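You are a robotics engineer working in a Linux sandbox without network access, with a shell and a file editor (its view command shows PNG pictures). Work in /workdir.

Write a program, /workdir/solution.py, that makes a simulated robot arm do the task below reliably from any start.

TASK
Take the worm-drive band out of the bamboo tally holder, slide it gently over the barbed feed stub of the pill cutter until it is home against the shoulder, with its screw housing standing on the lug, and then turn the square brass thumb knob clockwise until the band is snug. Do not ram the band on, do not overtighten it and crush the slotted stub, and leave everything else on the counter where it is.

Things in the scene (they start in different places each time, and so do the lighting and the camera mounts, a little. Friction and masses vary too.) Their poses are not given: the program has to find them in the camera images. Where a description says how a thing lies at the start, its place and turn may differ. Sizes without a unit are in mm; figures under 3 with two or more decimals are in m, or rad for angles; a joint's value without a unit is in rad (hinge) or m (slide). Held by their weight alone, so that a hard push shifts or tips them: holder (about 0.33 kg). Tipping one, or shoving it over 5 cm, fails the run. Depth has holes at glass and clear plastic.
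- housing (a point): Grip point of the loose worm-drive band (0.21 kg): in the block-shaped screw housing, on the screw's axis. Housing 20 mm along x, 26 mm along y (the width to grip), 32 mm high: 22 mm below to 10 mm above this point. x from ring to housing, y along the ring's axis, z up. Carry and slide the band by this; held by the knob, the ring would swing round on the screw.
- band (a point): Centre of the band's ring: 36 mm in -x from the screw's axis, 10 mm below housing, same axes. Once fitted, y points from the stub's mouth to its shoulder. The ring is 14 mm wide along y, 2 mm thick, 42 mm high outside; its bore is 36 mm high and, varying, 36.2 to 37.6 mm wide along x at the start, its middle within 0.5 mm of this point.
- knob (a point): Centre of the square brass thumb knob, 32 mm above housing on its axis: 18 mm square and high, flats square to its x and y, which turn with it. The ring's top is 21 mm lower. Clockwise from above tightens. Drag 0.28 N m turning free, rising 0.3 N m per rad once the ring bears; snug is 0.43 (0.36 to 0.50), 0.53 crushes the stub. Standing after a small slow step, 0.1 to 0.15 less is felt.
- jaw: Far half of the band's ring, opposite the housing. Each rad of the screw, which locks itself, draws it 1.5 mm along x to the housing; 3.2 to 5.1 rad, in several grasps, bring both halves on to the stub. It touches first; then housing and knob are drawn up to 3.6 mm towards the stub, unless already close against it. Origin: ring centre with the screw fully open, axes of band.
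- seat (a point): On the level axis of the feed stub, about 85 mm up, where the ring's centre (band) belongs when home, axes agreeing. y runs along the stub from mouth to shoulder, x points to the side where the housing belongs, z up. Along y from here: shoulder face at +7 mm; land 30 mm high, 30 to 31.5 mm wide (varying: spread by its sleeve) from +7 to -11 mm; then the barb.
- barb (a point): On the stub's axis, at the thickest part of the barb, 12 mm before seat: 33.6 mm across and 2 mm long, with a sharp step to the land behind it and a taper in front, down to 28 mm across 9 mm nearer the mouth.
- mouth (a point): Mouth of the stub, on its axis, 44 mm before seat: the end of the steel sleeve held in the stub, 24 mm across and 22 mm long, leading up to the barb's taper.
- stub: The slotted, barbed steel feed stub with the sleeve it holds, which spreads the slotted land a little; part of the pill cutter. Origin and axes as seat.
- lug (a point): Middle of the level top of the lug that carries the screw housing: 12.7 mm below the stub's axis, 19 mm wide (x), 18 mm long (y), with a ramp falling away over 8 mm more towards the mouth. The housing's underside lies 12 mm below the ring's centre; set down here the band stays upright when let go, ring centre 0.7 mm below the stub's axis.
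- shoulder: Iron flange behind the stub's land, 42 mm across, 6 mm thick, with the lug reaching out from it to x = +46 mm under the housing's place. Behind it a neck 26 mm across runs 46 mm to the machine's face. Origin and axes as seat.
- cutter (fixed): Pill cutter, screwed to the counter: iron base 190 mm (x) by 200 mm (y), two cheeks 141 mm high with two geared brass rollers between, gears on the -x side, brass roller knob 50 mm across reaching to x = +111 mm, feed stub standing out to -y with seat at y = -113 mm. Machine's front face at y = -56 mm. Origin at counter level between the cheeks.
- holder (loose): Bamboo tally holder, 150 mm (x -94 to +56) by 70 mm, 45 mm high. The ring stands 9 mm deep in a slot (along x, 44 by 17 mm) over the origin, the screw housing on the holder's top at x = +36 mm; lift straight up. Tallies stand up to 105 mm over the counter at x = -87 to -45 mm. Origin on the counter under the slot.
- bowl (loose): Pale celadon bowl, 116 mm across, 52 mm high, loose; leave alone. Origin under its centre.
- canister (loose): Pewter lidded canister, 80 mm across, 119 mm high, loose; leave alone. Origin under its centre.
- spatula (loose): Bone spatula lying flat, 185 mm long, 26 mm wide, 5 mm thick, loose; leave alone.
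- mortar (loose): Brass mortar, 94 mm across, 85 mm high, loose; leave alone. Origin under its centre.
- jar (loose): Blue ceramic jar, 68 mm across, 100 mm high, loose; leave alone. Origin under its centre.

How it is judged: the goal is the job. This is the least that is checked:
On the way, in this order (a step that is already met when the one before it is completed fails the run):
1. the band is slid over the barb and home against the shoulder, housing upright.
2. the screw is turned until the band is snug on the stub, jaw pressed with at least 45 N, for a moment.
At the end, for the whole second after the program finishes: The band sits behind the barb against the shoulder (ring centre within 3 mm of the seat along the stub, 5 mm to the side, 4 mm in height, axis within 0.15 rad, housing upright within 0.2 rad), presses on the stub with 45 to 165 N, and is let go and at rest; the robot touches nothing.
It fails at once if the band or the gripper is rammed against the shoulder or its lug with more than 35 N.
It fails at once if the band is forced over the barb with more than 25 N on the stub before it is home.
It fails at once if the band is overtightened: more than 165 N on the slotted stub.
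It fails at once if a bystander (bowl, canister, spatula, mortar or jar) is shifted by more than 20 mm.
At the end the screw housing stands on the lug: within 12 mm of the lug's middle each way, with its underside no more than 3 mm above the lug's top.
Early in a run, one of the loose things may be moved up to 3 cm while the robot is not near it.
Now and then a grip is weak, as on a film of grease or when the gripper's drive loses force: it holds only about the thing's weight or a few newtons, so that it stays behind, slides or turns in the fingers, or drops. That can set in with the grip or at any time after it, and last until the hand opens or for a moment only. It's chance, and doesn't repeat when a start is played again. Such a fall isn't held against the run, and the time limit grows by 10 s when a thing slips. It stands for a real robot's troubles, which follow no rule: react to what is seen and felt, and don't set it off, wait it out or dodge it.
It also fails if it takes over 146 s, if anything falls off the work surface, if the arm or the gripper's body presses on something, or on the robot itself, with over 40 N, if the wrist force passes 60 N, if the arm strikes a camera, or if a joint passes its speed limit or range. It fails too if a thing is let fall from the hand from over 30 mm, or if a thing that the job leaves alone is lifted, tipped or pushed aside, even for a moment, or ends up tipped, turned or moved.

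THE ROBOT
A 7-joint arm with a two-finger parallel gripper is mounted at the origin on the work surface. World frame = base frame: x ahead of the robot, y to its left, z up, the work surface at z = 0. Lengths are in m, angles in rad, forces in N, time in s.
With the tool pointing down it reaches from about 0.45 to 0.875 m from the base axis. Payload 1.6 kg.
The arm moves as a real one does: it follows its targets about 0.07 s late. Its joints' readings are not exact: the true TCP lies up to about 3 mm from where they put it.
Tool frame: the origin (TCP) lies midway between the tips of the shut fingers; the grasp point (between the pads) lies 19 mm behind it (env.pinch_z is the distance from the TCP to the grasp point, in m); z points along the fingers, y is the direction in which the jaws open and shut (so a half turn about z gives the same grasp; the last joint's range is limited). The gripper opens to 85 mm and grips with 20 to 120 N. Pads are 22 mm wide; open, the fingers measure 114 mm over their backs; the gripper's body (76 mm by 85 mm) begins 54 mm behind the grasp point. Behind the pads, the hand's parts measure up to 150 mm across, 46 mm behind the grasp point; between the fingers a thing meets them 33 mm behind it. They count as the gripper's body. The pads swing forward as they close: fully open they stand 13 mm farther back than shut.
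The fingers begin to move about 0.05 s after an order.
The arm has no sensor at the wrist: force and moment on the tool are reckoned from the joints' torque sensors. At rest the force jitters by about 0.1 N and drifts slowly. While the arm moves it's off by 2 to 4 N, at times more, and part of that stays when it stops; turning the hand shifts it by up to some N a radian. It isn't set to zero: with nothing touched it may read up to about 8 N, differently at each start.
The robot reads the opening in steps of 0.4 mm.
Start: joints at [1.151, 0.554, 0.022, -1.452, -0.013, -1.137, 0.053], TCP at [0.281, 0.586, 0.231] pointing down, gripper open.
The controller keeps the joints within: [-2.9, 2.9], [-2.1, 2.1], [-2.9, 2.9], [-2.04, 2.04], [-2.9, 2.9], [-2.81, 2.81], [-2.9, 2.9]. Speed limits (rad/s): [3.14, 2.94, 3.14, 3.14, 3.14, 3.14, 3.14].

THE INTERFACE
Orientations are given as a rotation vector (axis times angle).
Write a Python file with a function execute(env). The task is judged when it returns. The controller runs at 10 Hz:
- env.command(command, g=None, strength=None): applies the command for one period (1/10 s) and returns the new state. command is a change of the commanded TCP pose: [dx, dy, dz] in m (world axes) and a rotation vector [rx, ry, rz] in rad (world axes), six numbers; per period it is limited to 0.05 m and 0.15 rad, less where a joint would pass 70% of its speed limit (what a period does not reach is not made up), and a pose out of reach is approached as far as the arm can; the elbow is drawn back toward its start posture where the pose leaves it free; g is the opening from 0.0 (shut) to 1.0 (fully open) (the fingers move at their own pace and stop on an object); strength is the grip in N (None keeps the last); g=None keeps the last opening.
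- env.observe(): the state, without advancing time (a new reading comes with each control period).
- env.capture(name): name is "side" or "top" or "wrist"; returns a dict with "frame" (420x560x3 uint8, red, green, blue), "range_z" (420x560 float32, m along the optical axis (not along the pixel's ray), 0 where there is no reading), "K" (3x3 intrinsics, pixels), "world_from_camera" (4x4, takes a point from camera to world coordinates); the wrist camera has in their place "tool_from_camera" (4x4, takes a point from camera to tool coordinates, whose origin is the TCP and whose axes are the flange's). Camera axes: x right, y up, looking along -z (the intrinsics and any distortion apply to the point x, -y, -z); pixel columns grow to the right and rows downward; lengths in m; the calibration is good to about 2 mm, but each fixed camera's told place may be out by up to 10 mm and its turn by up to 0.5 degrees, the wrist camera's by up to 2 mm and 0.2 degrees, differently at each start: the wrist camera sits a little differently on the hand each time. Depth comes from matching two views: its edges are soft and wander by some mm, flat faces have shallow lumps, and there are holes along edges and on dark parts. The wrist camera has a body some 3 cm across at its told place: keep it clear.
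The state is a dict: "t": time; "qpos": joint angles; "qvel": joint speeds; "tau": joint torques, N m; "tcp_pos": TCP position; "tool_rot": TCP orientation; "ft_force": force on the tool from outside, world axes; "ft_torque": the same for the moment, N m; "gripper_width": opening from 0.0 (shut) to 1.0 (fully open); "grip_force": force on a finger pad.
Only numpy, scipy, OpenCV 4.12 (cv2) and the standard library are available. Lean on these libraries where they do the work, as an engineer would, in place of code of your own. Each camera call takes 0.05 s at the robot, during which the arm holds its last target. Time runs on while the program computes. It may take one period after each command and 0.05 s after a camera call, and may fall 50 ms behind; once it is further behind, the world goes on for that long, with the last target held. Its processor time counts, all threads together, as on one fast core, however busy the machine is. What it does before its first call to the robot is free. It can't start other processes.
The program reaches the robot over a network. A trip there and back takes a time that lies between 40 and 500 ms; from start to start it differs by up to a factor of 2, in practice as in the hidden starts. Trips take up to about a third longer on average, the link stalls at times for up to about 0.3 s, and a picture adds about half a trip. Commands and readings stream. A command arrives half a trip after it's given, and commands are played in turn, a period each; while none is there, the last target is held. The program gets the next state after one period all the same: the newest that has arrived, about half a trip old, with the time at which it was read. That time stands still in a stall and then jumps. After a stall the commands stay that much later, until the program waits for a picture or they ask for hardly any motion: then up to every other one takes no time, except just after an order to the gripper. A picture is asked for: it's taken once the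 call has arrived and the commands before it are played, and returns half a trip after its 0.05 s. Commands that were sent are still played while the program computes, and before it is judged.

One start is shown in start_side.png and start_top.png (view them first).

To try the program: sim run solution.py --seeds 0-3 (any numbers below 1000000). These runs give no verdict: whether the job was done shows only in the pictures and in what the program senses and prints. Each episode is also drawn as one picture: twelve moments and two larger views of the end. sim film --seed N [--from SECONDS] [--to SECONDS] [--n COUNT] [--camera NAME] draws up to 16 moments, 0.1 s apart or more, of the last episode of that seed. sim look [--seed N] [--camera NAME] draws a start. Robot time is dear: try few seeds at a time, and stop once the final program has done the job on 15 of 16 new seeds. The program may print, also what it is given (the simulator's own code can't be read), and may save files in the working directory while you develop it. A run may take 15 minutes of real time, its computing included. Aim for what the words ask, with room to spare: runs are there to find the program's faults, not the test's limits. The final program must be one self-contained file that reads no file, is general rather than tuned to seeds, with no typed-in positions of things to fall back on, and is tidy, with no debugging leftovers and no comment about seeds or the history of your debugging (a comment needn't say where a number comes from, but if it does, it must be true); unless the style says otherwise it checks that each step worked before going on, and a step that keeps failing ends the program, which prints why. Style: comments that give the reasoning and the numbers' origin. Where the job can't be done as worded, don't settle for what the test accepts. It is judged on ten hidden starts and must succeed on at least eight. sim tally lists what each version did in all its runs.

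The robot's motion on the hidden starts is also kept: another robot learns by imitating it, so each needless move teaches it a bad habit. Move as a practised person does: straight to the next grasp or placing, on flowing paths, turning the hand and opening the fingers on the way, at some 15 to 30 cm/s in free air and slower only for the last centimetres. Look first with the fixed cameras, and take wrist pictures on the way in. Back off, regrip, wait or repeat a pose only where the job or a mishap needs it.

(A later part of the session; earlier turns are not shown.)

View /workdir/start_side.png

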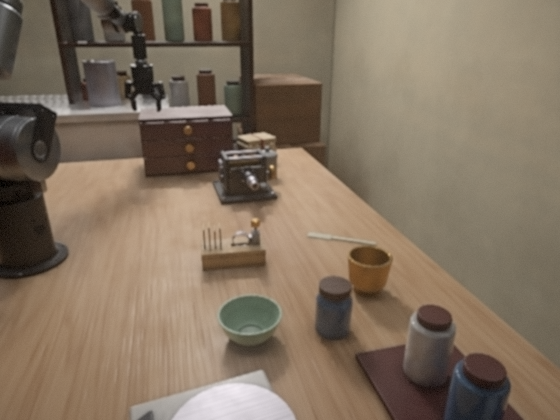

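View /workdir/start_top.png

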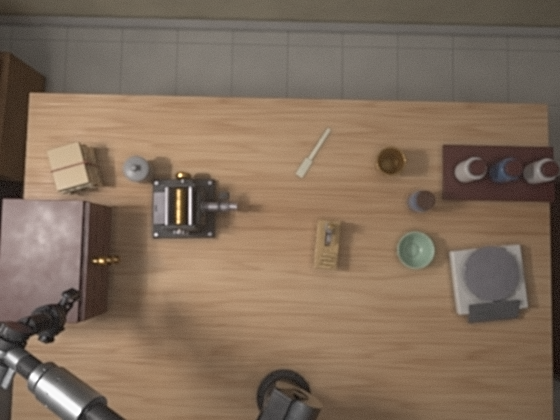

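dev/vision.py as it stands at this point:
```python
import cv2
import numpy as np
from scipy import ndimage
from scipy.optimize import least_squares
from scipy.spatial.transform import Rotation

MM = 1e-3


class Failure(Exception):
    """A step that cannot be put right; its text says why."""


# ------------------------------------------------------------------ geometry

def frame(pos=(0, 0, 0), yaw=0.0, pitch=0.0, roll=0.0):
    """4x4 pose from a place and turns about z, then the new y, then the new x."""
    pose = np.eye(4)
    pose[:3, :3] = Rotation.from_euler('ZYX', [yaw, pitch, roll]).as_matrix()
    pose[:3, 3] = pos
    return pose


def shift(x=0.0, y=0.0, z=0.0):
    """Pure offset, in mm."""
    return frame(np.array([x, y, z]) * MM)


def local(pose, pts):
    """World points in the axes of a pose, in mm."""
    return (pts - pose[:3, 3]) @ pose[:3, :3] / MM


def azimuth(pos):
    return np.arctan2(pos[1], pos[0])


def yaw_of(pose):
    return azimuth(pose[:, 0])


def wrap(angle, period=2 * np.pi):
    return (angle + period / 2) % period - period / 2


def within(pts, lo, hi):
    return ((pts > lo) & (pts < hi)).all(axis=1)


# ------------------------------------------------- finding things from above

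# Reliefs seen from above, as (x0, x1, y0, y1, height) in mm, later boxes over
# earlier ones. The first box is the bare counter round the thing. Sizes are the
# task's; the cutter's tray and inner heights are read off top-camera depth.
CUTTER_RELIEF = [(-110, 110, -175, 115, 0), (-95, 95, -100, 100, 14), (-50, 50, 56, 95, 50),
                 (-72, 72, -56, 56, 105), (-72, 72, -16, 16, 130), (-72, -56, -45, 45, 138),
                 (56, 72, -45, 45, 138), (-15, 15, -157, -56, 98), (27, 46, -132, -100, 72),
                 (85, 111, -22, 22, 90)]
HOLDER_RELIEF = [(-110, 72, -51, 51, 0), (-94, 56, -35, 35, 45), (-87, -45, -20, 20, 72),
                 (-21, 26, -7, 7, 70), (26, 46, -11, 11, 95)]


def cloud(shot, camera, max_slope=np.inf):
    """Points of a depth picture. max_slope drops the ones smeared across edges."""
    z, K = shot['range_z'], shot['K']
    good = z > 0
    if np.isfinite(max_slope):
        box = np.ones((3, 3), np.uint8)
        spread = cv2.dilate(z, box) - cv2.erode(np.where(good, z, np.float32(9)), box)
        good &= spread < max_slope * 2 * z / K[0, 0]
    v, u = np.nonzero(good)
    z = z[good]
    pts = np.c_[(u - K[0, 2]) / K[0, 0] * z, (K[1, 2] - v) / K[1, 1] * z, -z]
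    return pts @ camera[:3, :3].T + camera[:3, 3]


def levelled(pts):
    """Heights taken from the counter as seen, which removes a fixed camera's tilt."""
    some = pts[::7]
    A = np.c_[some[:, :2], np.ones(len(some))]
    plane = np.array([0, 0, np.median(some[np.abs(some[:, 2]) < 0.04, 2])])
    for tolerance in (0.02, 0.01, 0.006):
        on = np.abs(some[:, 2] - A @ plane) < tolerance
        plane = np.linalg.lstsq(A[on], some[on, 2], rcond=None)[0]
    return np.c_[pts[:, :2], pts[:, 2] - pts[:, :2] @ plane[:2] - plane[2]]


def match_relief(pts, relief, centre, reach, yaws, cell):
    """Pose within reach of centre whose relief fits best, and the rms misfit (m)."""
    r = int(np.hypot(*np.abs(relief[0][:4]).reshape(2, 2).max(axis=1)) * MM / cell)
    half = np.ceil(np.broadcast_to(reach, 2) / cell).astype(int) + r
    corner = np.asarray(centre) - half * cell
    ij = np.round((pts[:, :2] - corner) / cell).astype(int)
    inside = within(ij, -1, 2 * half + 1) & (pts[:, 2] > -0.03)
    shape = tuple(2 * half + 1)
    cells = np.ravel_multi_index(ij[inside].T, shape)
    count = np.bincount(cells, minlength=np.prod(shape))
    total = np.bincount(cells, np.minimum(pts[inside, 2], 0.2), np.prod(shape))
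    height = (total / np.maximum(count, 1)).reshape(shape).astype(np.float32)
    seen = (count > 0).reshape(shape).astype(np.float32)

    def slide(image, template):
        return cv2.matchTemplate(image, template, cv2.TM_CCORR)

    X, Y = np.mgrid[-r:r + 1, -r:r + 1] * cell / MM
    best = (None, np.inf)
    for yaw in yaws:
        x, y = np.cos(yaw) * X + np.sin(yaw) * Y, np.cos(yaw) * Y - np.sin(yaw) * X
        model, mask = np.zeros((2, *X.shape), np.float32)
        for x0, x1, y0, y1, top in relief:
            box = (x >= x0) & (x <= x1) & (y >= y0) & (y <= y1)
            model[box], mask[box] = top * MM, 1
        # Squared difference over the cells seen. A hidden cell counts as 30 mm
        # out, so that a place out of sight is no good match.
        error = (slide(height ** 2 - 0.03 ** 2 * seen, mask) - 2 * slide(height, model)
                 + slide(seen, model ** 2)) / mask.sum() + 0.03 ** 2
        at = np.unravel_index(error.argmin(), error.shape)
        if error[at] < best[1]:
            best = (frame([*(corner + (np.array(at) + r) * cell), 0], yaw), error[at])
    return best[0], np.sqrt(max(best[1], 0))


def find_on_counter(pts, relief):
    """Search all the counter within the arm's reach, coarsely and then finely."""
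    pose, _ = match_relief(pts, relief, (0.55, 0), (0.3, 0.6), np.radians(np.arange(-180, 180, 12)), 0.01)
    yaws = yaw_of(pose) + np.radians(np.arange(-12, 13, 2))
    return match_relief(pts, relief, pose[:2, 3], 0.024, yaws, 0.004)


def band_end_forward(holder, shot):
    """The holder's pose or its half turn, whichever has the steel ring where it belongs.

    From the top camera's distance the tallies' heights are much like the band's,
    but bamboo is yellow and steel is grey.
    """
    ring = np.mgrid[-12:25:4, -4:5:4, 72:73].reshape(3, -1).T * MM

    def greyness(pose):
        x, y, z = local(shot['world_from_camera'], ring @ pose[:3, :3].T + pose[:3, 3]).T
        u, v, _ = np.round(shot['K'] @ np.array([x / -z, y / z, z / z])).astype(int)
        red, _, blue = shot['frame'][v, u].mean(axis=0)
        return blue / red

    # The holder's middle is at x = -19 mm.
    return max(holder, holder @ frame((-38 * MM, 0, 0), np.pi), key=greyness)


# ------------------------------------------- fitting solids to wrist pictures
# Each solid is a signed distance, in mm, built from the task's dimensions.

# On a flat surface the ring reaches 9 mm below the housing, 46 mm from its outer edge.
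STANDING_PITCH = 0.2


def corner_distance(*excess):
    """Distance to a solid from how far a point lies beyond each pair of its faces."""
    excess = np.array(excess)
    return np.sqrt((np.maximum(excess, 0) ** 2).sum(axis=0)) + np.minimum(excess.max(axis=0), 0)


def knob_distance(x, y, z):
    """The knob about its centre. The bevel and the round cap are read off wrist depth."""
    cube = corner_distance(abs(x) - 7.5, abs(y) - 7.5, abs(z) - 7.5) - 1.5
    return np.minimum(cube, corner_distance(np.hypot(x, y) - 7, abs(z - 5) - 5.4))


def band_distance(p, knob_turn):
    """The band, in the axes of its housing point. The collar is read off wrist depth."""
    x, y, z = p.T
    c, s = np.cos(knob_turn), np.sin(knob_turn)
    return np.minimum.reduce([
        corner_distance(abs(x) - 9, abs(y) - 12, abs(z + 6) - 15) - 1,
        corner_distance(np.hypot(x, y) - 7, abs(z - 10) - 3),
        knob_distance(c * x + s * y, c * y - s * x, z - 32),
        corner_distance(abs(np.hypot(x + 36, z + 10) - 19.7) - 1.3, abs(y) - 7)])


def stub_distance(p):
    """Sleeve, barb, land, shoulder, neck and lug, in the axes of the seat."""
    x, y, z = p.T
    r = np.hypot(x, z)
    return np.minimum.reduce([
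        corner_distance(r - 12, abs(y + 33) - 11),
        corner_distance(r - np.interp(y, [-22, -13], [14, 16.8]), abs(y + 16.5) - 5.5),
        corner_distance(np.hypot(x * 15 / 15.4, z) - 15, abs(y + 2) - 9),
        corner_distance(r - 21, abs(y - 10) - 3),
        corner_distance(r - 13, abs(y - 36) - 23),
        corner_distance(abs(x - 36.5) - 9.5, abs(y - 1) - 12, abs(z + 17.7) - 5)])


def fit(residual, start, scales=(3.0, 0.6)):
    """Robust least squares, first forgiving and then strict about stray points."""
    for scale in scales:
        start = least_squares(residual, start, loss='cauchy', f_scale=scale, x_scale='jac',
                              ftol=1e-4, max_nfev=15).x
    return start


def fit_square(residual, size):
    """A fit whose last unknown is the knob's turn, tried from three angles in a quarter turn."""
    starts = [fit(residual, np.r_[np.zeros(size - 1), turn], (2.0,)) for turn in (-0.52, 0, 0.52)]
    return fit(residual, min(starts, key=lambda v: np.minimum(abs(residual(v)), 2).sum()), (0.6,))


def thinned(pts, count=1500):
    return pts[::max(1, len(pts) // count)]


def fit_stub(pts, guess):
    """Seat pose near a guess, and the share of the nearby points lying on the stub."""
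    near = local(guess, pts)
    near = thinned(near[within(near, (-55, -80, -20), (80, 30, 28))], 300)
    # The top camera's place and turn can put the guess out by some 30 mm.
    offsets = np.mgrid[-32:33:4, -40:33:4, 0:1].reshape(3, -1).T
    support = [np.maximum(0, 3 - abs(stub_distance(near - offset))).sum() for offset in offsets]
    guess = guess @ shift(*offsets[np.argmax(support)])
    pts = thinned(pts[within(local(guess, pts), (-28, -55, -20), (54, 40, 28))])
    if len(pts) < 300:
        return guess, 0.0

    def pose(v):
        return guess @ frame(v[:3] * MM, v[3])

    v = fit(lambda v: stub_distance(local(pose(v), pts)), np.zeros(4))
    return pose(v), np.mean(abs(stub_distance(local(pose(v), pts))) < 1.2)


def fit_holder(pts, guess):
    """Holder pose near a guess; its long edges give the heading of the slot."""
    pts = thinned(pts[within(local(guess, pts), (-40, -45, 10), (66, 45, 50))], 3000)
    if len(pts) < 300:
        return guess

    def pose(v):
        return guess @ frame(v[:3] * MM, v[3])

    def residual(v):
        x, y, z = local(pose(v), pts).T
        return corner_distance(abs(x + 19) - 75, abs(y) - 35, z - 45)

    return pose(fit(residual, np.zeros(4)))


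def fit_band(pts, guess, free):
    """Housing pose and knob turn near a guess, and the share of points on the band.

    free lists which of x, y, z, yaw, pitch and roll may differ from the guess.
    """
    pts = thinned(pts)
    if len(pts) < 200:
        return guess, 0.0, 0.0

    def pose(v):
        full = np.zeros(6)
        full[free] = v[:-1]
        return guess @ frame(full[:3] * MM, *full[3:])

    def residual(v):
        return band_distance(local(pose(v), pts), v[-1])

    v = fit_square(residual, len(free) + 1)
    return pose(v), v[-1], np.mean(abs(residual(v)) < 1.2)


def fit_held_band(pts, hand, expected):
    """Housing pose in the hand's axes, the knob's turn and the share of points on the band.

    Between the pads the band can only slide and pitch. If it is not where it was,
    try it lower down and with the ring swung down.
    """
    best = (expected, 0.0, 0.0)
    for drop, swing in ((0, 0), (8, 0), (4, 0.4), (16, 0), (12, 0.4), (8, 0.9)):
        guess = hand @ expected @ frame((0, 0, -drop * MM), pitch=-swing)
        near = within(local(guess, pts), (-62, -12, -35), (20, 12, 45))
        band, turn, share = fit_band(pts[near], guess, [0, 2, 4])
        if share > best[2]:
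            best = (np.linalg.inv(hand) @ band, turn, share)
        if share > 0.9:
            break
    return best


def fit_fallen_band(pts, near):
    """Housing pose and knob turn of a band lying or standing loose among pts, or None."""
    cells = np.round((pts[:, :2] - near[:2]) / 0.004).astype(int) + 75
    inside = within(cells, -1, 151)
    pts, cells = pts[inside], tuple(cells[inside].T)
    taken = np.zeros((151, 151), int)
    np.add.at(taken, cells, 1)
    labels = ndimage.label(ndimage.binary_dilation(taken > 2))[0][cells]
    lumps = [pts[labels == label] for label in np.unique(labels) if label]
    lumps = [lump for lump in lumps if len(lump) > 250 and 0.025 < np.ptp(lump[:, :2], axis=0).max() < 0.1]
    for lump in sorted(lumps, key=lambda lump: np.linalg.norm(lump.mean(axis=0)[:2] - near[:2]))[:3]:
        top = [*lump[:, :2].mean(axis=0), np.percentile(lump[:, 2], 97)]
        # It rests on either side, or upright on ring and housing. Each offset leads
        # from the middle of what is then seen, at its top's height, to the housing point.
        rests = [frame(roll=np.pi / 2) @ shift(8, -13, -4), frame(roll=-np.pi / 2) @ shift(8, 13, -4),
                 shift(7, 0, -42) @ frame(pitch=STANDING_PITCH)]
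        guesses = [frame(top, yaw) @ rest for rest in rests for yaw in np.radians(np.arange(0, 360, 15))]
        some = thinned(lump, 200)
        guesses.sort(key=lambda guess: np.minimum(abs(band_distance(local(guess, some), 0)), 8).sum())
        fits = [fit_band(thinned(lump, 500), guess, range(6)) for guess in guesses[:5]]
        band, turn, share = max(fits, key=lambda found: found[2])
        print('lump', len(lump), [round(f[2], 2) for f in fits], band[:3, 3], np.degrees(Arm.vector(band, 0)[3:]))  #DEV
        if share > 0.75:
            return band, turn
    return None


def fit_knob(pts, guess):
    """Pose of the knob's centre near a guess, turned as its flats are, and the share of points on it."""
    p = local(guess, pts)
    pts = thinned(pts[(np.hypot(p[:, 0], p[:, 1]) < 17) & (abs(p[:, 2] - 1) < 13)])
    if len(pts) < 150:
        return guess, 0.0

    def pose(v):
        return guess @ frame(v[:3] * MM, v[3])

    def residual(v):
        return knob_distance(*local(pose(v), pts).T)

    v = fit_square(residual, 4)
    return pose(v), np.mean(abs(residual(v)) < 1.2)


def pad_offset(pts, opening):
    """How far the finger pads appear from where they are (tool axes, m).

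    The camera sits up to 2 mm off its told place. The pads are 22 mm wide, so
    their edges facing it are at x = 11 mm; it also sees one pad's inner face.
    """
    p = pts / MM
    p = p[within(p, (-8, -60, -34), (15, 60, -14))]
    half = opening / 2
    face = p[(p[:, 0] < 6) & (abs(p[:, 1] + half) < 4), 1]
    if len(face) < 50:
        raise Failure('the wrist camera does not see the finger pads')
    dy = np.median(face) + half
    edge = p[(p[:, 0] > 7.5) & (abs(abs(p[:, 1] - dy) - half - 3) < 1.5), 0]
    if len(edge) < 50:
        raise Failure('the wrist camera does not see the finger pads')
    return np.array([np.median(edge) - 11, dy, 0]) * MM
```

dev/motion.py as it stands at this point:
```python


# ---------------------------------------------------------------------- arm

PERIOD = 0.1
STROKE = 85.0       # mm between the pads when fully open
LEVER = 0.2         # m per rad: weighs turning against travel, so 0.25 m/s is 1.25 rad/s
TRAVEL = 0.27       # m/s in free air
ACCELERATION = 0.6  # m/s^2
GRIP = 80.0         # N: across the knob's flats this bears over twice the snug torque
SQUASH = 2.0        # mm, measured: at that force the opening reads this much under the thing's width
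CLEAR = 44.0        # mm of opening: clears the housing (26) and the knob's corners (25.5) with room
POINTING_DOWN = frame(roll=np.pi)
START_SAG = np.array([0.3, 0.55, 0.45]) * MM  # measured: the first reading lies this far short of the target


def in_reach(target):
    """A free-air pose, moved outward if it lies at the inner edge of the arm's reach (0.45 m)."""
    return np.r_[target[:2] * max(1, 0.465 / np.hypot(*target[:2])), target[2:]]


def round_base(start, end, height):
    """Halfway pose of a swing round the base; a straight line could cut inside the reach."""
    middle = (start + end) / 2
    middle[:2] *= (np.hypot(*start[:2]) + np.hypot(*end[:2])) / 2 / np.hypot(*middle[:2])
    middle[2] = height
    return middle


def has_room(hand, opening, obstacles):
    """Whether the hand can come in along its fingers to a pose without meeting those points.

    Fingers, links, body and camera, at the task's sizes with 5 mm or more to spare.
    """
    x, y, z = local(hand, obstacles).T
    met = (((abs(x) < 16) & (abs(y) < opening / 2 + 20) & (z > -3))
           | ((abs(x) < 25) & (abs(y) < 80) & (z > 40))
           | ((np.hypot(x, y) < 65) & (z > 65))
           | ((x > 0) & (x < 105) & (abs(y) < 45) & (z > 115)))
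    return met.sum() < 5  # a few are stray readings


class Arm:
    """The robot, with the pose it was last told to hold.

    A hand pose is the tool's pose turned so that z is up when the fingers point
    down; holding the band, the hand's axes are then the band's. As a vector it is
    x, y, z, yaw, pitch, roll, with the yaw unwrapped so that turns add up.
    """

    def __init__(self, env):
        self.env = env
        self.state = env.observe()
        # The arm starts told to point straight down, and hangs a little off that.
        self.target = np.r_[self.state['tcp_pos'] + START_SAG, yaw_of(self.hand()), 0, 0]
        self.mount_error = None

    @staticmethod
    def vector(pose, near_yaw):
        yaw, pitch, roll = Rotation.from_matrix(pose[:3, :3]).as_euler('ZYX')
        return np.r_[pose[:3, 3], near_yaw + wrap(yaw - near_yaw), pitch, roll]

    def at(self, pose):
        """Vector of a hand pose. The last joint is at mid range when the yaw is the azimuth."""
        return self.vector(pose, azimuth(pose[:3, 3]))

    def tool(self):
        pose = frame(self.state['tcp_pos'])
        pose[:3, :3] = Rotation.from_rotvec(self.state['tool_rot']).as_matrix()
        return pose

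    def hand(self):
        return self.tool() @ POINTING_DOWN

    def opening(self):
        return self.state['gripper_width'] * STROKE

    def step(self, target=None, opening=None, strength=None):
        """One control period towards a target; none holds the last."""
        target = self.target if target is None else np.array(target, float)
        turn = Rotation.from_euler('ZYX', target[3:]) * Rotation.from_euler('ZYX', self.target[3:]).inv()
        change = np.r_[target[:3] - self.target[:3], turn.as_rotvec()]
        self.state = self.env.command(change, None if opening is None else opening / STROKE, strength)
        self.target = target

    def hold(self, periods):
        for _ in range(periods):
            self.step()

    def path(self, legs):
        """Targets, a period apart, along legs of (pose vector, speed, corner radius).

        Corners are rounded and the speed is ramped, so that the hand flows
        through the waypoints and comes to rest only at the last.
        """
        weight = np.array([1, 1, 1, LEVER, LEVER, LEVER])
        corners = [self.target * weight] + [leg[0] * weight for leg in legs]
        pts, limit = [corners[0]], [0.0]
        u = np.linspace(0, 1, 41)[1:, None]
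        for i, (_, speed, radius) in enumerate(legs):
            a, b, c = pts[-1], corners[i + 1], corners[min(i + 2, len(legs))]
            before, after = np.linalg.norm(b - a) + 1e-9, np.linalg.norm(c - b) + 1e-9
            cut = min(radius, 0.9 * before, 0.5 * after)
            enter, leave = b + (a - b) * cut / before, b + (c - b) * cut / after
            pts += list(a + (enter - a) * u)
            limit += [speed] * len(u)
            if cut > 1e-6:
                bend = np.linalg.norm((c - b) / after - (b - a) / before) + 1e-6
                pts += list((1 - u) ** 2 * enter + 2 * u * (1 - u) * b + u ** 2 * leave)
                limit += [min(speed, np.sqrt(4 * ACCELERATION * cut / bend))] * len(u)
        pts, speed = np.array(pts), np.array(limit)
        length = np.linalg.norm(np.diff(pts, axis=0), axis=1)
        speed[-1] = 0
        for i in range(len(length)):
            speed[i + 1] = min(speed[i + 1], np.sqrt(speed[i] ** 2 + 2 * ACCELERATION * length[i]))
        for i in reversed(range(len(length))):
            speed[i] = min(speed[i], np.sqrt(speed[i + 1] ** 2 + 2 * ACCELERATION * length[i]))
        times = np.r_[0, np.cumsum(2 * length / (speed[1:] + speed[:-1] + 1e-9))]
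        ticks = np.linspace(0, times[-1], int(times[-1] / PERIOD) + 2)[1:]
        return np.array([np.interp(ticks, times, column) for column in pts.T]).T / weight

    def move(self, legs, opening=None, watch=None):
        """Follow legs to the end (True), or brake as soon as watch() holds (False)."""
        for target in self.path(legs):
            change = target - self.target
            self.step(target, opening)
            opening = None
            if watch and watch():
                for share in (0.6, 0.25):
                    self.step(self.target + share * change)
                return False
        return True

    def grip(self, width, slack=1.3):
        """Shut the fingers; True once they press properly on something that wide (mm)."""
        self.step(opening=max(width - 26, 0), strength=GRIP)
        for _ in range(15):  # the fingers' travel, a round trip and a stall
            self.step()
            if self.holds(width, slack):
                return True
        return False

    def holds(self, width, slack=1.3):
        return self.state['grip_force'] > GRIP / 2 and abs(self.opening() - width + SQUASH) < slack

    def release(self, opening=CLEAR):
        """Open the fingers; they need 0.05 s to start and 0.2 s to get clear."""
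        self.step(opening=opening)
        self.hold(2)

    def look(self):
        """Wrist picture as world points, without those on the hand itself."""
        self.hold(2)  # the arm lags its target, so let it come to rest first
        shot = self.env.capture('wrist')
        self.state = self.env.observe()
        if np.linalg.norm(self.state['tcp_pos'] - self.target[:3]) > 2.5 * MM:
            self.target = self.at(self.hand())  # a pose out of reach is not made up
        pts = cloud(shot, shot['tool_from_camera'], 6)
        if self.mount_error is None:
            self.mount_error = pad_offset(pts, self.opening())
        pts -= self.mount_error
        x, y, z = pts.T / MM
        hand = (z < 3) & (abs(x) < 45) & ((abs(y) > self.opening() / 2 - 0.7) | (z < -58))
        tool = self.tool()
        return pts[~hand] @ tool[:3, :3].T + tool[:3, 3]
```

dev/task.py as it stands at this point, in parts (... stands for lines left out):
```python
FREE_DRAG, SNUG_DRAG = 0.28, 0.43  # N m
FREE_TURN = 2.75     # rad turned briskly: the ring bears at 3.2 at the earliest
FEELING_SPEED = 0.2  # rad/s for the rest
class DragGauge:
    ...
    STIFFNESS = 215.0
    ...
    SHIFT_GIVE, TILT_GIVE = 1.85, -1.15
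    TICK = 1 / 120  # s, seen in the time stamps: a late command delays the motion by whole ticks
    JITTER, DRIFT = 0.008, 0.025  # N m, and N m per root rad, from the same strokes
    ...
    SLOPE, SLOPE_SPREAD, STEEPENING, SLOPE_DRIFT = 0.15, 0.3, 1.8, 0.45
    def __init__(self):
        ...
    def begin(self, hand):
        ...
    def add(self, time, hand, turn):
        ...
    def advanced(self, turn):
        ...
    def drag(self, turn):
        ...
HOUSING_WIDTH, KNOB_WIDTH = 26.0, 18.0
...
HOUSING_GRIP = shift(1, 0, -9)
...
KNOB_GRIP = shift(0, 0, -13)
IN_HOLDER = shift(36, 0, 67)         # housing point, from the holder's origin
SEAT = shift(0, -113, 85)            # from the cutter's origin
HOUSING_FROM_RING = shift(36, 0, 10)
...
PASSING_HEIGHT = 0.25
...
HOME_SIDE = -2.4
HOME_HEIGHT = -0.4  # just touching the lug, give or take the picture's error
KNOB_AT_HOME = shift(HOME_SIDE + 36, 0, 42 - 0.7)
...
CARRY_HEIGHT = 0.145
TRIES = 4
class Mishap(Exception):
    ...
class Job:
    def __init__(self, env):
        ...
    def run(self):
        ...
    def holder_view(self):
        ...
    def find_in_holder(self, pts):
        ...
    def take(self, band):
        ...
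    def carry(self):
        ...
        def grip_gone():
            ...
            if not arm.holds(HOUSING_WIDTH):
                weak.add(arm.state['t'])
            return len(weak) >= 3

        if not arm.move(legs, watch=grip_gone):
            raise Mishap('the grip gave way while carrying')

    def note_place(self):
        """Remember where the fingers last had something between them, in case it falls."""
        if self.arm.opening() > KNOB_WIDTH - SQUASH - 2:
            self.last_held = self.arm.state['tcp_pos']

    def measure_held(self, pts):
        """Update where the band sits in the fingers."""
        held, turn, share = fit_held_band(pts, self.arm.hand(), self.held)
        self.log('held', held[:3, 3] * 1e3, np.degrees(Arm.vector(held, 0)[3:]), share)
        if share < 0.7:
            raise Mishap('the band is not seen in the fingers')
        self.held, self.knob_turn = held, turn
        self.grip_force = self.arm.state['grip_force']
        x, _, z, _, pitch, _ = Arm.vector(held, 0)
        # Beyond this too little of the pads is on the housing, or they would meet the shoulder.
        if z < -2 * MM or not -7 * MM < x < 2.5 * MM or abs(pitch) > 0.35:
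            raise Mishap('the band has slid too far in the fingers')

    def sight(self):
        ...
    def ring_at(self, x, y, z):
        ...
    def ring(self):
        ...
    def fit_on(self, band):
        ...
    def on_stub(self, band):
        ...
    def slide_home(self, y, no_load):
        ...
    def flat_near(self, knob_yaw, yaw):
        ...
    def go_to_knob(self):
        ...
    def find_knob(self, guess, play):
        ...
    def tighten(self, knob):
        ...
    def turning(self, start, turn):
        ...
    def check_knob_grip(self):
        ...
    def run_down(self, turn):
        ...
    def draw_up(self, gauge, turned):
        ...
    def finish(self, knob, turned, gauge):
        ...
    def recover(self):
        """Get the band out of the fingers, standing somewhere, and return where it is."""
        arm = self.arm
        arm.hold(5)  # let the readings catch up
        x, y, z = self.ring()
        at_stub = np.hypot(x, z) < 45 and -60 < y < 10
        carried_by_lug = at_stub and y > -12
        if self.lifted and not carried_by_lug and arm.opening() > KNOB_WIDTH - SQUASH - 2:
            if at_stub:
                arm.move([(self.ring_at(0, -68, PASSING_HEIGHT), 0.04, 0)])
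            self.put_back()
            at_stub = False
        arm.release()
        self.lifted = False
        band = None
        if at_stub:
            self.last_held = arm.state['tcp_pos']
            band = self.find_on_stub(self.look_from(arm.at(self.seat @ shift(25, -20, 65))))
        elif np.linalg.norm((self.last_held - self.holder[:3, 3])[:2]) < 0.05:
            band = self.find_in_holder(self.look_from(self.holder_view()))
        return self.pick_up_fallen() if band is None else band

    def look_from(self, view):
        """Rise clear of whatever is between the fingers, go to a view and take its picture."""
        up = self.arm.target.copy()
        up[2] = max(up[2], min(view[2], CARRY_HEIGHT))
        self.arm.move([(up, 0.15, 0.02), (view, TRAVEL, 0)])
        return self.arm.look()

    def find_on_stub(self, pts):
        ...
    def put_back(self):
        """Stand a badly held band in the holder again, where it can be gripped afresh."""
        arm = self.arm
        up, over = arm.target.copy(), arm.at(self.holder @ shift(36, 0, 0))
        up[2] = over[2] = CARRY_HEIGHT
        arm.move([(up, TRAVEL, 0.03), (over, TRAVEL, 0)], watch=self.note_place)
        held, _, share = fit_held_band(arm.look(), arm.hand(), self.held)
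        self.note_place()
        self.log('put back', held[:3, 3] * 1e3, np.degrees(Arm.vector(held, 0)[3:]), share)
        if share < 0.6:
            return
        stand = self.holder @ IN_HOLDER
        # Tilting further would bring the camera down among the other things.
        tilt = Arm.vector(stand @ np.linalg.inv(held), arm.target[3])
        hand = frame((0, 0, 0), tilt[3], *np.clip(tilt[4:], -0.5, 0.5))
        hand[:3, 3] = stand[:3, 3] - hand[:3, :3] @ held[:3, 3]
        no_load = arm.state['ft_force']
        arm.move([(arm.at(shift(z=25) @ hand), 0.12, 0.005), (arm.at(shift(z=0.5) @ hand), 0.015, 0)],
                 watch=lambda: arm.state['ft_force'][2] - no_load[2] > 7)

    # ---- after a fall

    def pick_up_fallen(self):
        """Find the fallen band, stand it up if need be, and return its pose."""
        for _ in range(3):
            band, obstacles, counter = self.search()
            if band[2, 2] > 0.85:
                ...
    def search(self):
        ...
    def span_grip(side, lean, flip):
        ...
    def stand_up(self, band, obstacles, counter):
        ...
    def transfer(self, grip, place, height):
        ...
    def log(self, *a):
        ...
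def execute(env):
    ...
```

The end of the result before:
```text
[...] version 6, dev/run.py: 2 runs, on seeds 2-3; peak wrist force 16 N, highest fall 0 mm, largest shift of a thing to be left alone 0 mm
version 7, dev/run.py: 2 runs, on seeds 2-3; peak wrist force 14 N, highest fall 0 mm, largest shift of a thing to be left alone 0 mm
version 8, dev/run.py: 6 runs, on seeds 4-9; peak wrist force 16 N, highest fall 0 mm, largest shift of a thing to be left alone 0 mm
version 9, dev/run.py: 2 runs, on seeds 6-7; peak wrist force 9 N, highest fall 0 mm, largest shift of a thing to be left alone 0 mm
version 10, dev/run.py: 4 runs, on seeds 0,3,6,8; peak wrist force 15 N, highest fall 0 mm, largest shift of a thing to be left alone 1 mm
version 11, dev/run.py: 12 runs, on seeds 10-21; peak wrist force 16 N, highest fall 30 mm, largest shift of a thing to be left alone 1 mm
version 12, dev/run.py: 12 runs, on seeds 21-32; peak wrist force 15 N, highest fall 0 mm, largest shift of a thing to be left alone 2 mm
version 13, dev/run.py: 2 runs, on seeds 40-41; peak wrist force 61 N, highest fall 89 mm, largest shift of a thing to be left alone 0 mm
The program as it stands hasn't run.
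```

```bash
cd /workdir/dev; mkdir -p old; cp vision.py motion.py task.py old/
python3 - <<'E'
import re
def cut(s,a,b):
    i=s.index(a); j=s.index(b,i); return s[:i]+s[j:]
def rep(s,a,b):
    assert s.count(a)==1,(a,s.count(a)); return s.replace(a,b)
v=open('vision.py').read()
v=cut(v,'def fit_fallen_band','def fit_knob')
v=cut(v,'# On a flat surface the ring','def corner_distance')
v=rep(v,'from scipy import ndimage\n','')
open('vision.py','w').write(v)
m=open('motion.py').read()
m=cut(m,'def has_room','class Arm')
m=rep(m,'def grip(self, width, slack=1.3):','def grip(self, width):')
m=rep(m,'self.step(opening=max(width - 26, 0), strength=GRIP)','self.step(opening=0, strength=GRIP)')
m=rep(m,'self.holds(width, slack):','self.holds(width):')
m=rep(m,'def holds(self, width, slack=1.3):','def holds(self, width):')
m=rep(m,'< slack','< 1.3')
m=rep(m,'def release(self, opening=CLEAR):','def release(self):')
m=rep(m,'self.step(opening=opening)\n','self.step(opening=CLEAR)\n')
open('motion.py','w').write(m)
t=open('task.py').read()
t=cut(t,'    # ---- after a fall','    def log(')
t=cut(t,'    def note_place','    def measure_held')
t=re.sub(r' *self\.note_place\(\)\n','',t)
t=rep(t,', watch=self.note_place','')
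t=re.sub(r' *self\.(tall_things|last_held) = .*\n','',t)
t=cut(t,'        band = None\n        if at_stub:','    def look_from')
t=rep(t,'    def look_from','''        if at_stub:
            band = self.find_on_stub(self.look_from(arm.at(self.seat @ shift(25, -20, 65))))
        else:
            band = self.find_in_holder(self.look_from(self.holder_view()))
        if band is None:
            raise Failure('the band has fallen: it stands neither in the holder nor on the lug')
        return band

    def look_from''')
open('task.py','w').write(t)
E
cat > inject2.py <<'E'


# weak drive on the knob (first stroke or second), or hand opened on the stub
_init=Job.__init__
def _bad_init(self,env):
    _init(self,env)
    cmd=env.command;mark=env.mark;k=[None];done=[0]
    name,at,what=MODES[int(abs(self.arm.state['ft_force'][0])*1000)%len(MODES)];print('inject',name,at,what)
    def m(n):
        mark(n)
        if n==name and not done[0]: k[0]=0;done[0]=1
    def command(c,g=None,strength=None):
        if k[0] is not None:
            k[0]+=1
            if what=='weak' and k[0]==at: g,strength=0,20
            if what=='loose' and k[0]==at: g=.34
            if what=='drop':
                if self.ring()[1]>at and done[0]==1: g=.36;done[0]=2;k[0]=0
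                if done[0]==2 and k[0]==5: g=0
        return cmd(c,g,strength)
    env.command=command;env.mark=m
Job.__init__=_bad_init
E
(cat vision.py motion.py task.py; echo "MODES=[('turn1',10,'loose')]"; cat inject2.py wrap.py) | sed 's/TAG/o/' > run.py; cd ..; sim run dev/run.py --seeds 42
cd dev; (cat vision.py motion.py task.py; echo "MODES=[('barb',-10,'drop')]"; cat inject2.py wrap.py) | sed 's/TAG/o/' > run.py; cd ..; sim run dev/run.py --seeds 43
cd dev; (cat vision.py motion.py task.py; echo "MODES=[('turn2',30,'weak')]"; cat inject2.py wrap.py) | sed 's/TAG/o/' > run.py; cd ..; sim run dev/run.py --seeds 44
```

```text
seed 42: ran (45.38 s, 0.44 s of it while the program computed)
  peaks (forces smoothed over 0.04 s; joint_speed as a share of its limit): {'wrist_N': 15.21, 'joint_speed': 0.35}
  printed:
    inject turn1 10 loose
    holder [ 1.09 -0.79 -0.46] 0.953 [ 0.15 -1.51  0.  ]
    held [-0.97 -0.    9.41] [ 0.   -0.12 -0.  ] 0.978
    seat [-7.68  2.94  0.66] -0.673 0.902
    home [-2.25 -0.49 -0.29] 2.844 [ 1.47 -3.59  0.3 ] [0. 0. 0.]
    knob [-0.38  0.37 -1.46] 0.98
    Recovering: the fingers slipped on the knob
    knob [ 0.7  -0.5  -0.19] 0.984
    short 0.519
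    knob [ 0.52 -0.23 -0.03] 0.981
    short 0.041
    knob [-0.83  0.03 -0.29] 0.976
    Band home and snug: 0.43 N m after 4.37 rad.
    /workdir/dev/data/r_o_3280.pkl [('lift', 7.4), ('insert', 10.1), ('barb', 10.9), ('open', 16.4), ('grip', 19.6), ('turn1', 20.3), ('open', 21.7), ('grip', 25.8), ('turn2', 26.6), ('open', 28.9), ('grip', 32.1), ('turn2', 32.8), ('open', 42.0)]
seed 42 drawn, picture: /workdir/pics/film_55_42.png
1 run
seed 43: ran (41.55 s, 0.47 s of it while the program computed)
  peaks (forces smoothed over 0.04 s; joint_speed as a share of its limit): {'wrist_N': 12.55, 'joint_speed': 0.37}
  printed:
    inject barb -10 drop
    holder [ 0.86 -1.79 -0.62] 0.96 [ 1.72 -0.73  0.  ]
    held [-1.6   0.    8.94] [ 0.   -0.01  0.  ] 0.977
    seat [ 1.47 -9.89  1.07] -0.718 0.907
    home [-2.21  0.6   0.03] 4 [ 1.2  -4.78  5.52] [ 0.  -0.   0.5]
    knob [ 0.12  1.15 -1.23] 0.982
    knob [ 0.58 -1.13  0.2 ] 0.98
    short 0.042
    knob [-0.9   0.18 -0.26] 0.966
    Band home and snug: 0.44 N m after 5.01 rad.
    /workdir/dev/data/r_o_2161.pkl [('lift', 6.9), ('insert', 9.3), ('barb', 10.2), ('open', 15.2), ('grip', 18.2), ('turn1', 18.8), ('open', 21.9), ('grip', 26.0), ('turn2', 26.6), ('open', 38.5)]
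seed 43 drawn, picture: /workdir/pics/film_56_43.png
1 run
seed 44: ran (40.26 s, 0.54 s of it while the program computed)
  peaks (forces smoothed over 0.04 s; joint_speed as a share of its limit): {'wrist_N': 13.04, 'joint_speed': 0.37}
  printed:
    inject turn2 30 weak
    holder [-0.1   0.1  -0.51] 0.955 [ 0.21 -1.95  0.  ]
    held [-0.77 -0.    9.44] [0.   0.19 0.  ] 0.979
    seat [-15.57  -7.36   2.22] -2.952 0.888
    home [-2.49  0.51 -0.38] 3.503 [ 0.88 -3.19  0.72] [0. 0. 0.]
    knob [ 0.26  0.36 -1.39] 0.976
    knob [ 0.68 -1.25  0.09] 0.983
    short 0.049
    knob [-0.86 -0.35 -0.3 ] 0.973
    Band home and snug: 0.43 N m after 4.54 rad.
    /workdir/dev/data/r_o_1880.pkl [('lift', 6.9), ('insert', 9.6), ('barb', 10.4), ('open', 15.8), ('grip', 19.0), ('turn1', 19.6), ('open', 22.7), ('grip', 26.9), ('turn2', 27.4), ('open', 37.0)]
seed 44 drawn, picture: /workdir/pics/film_57_44.png
1 run
```

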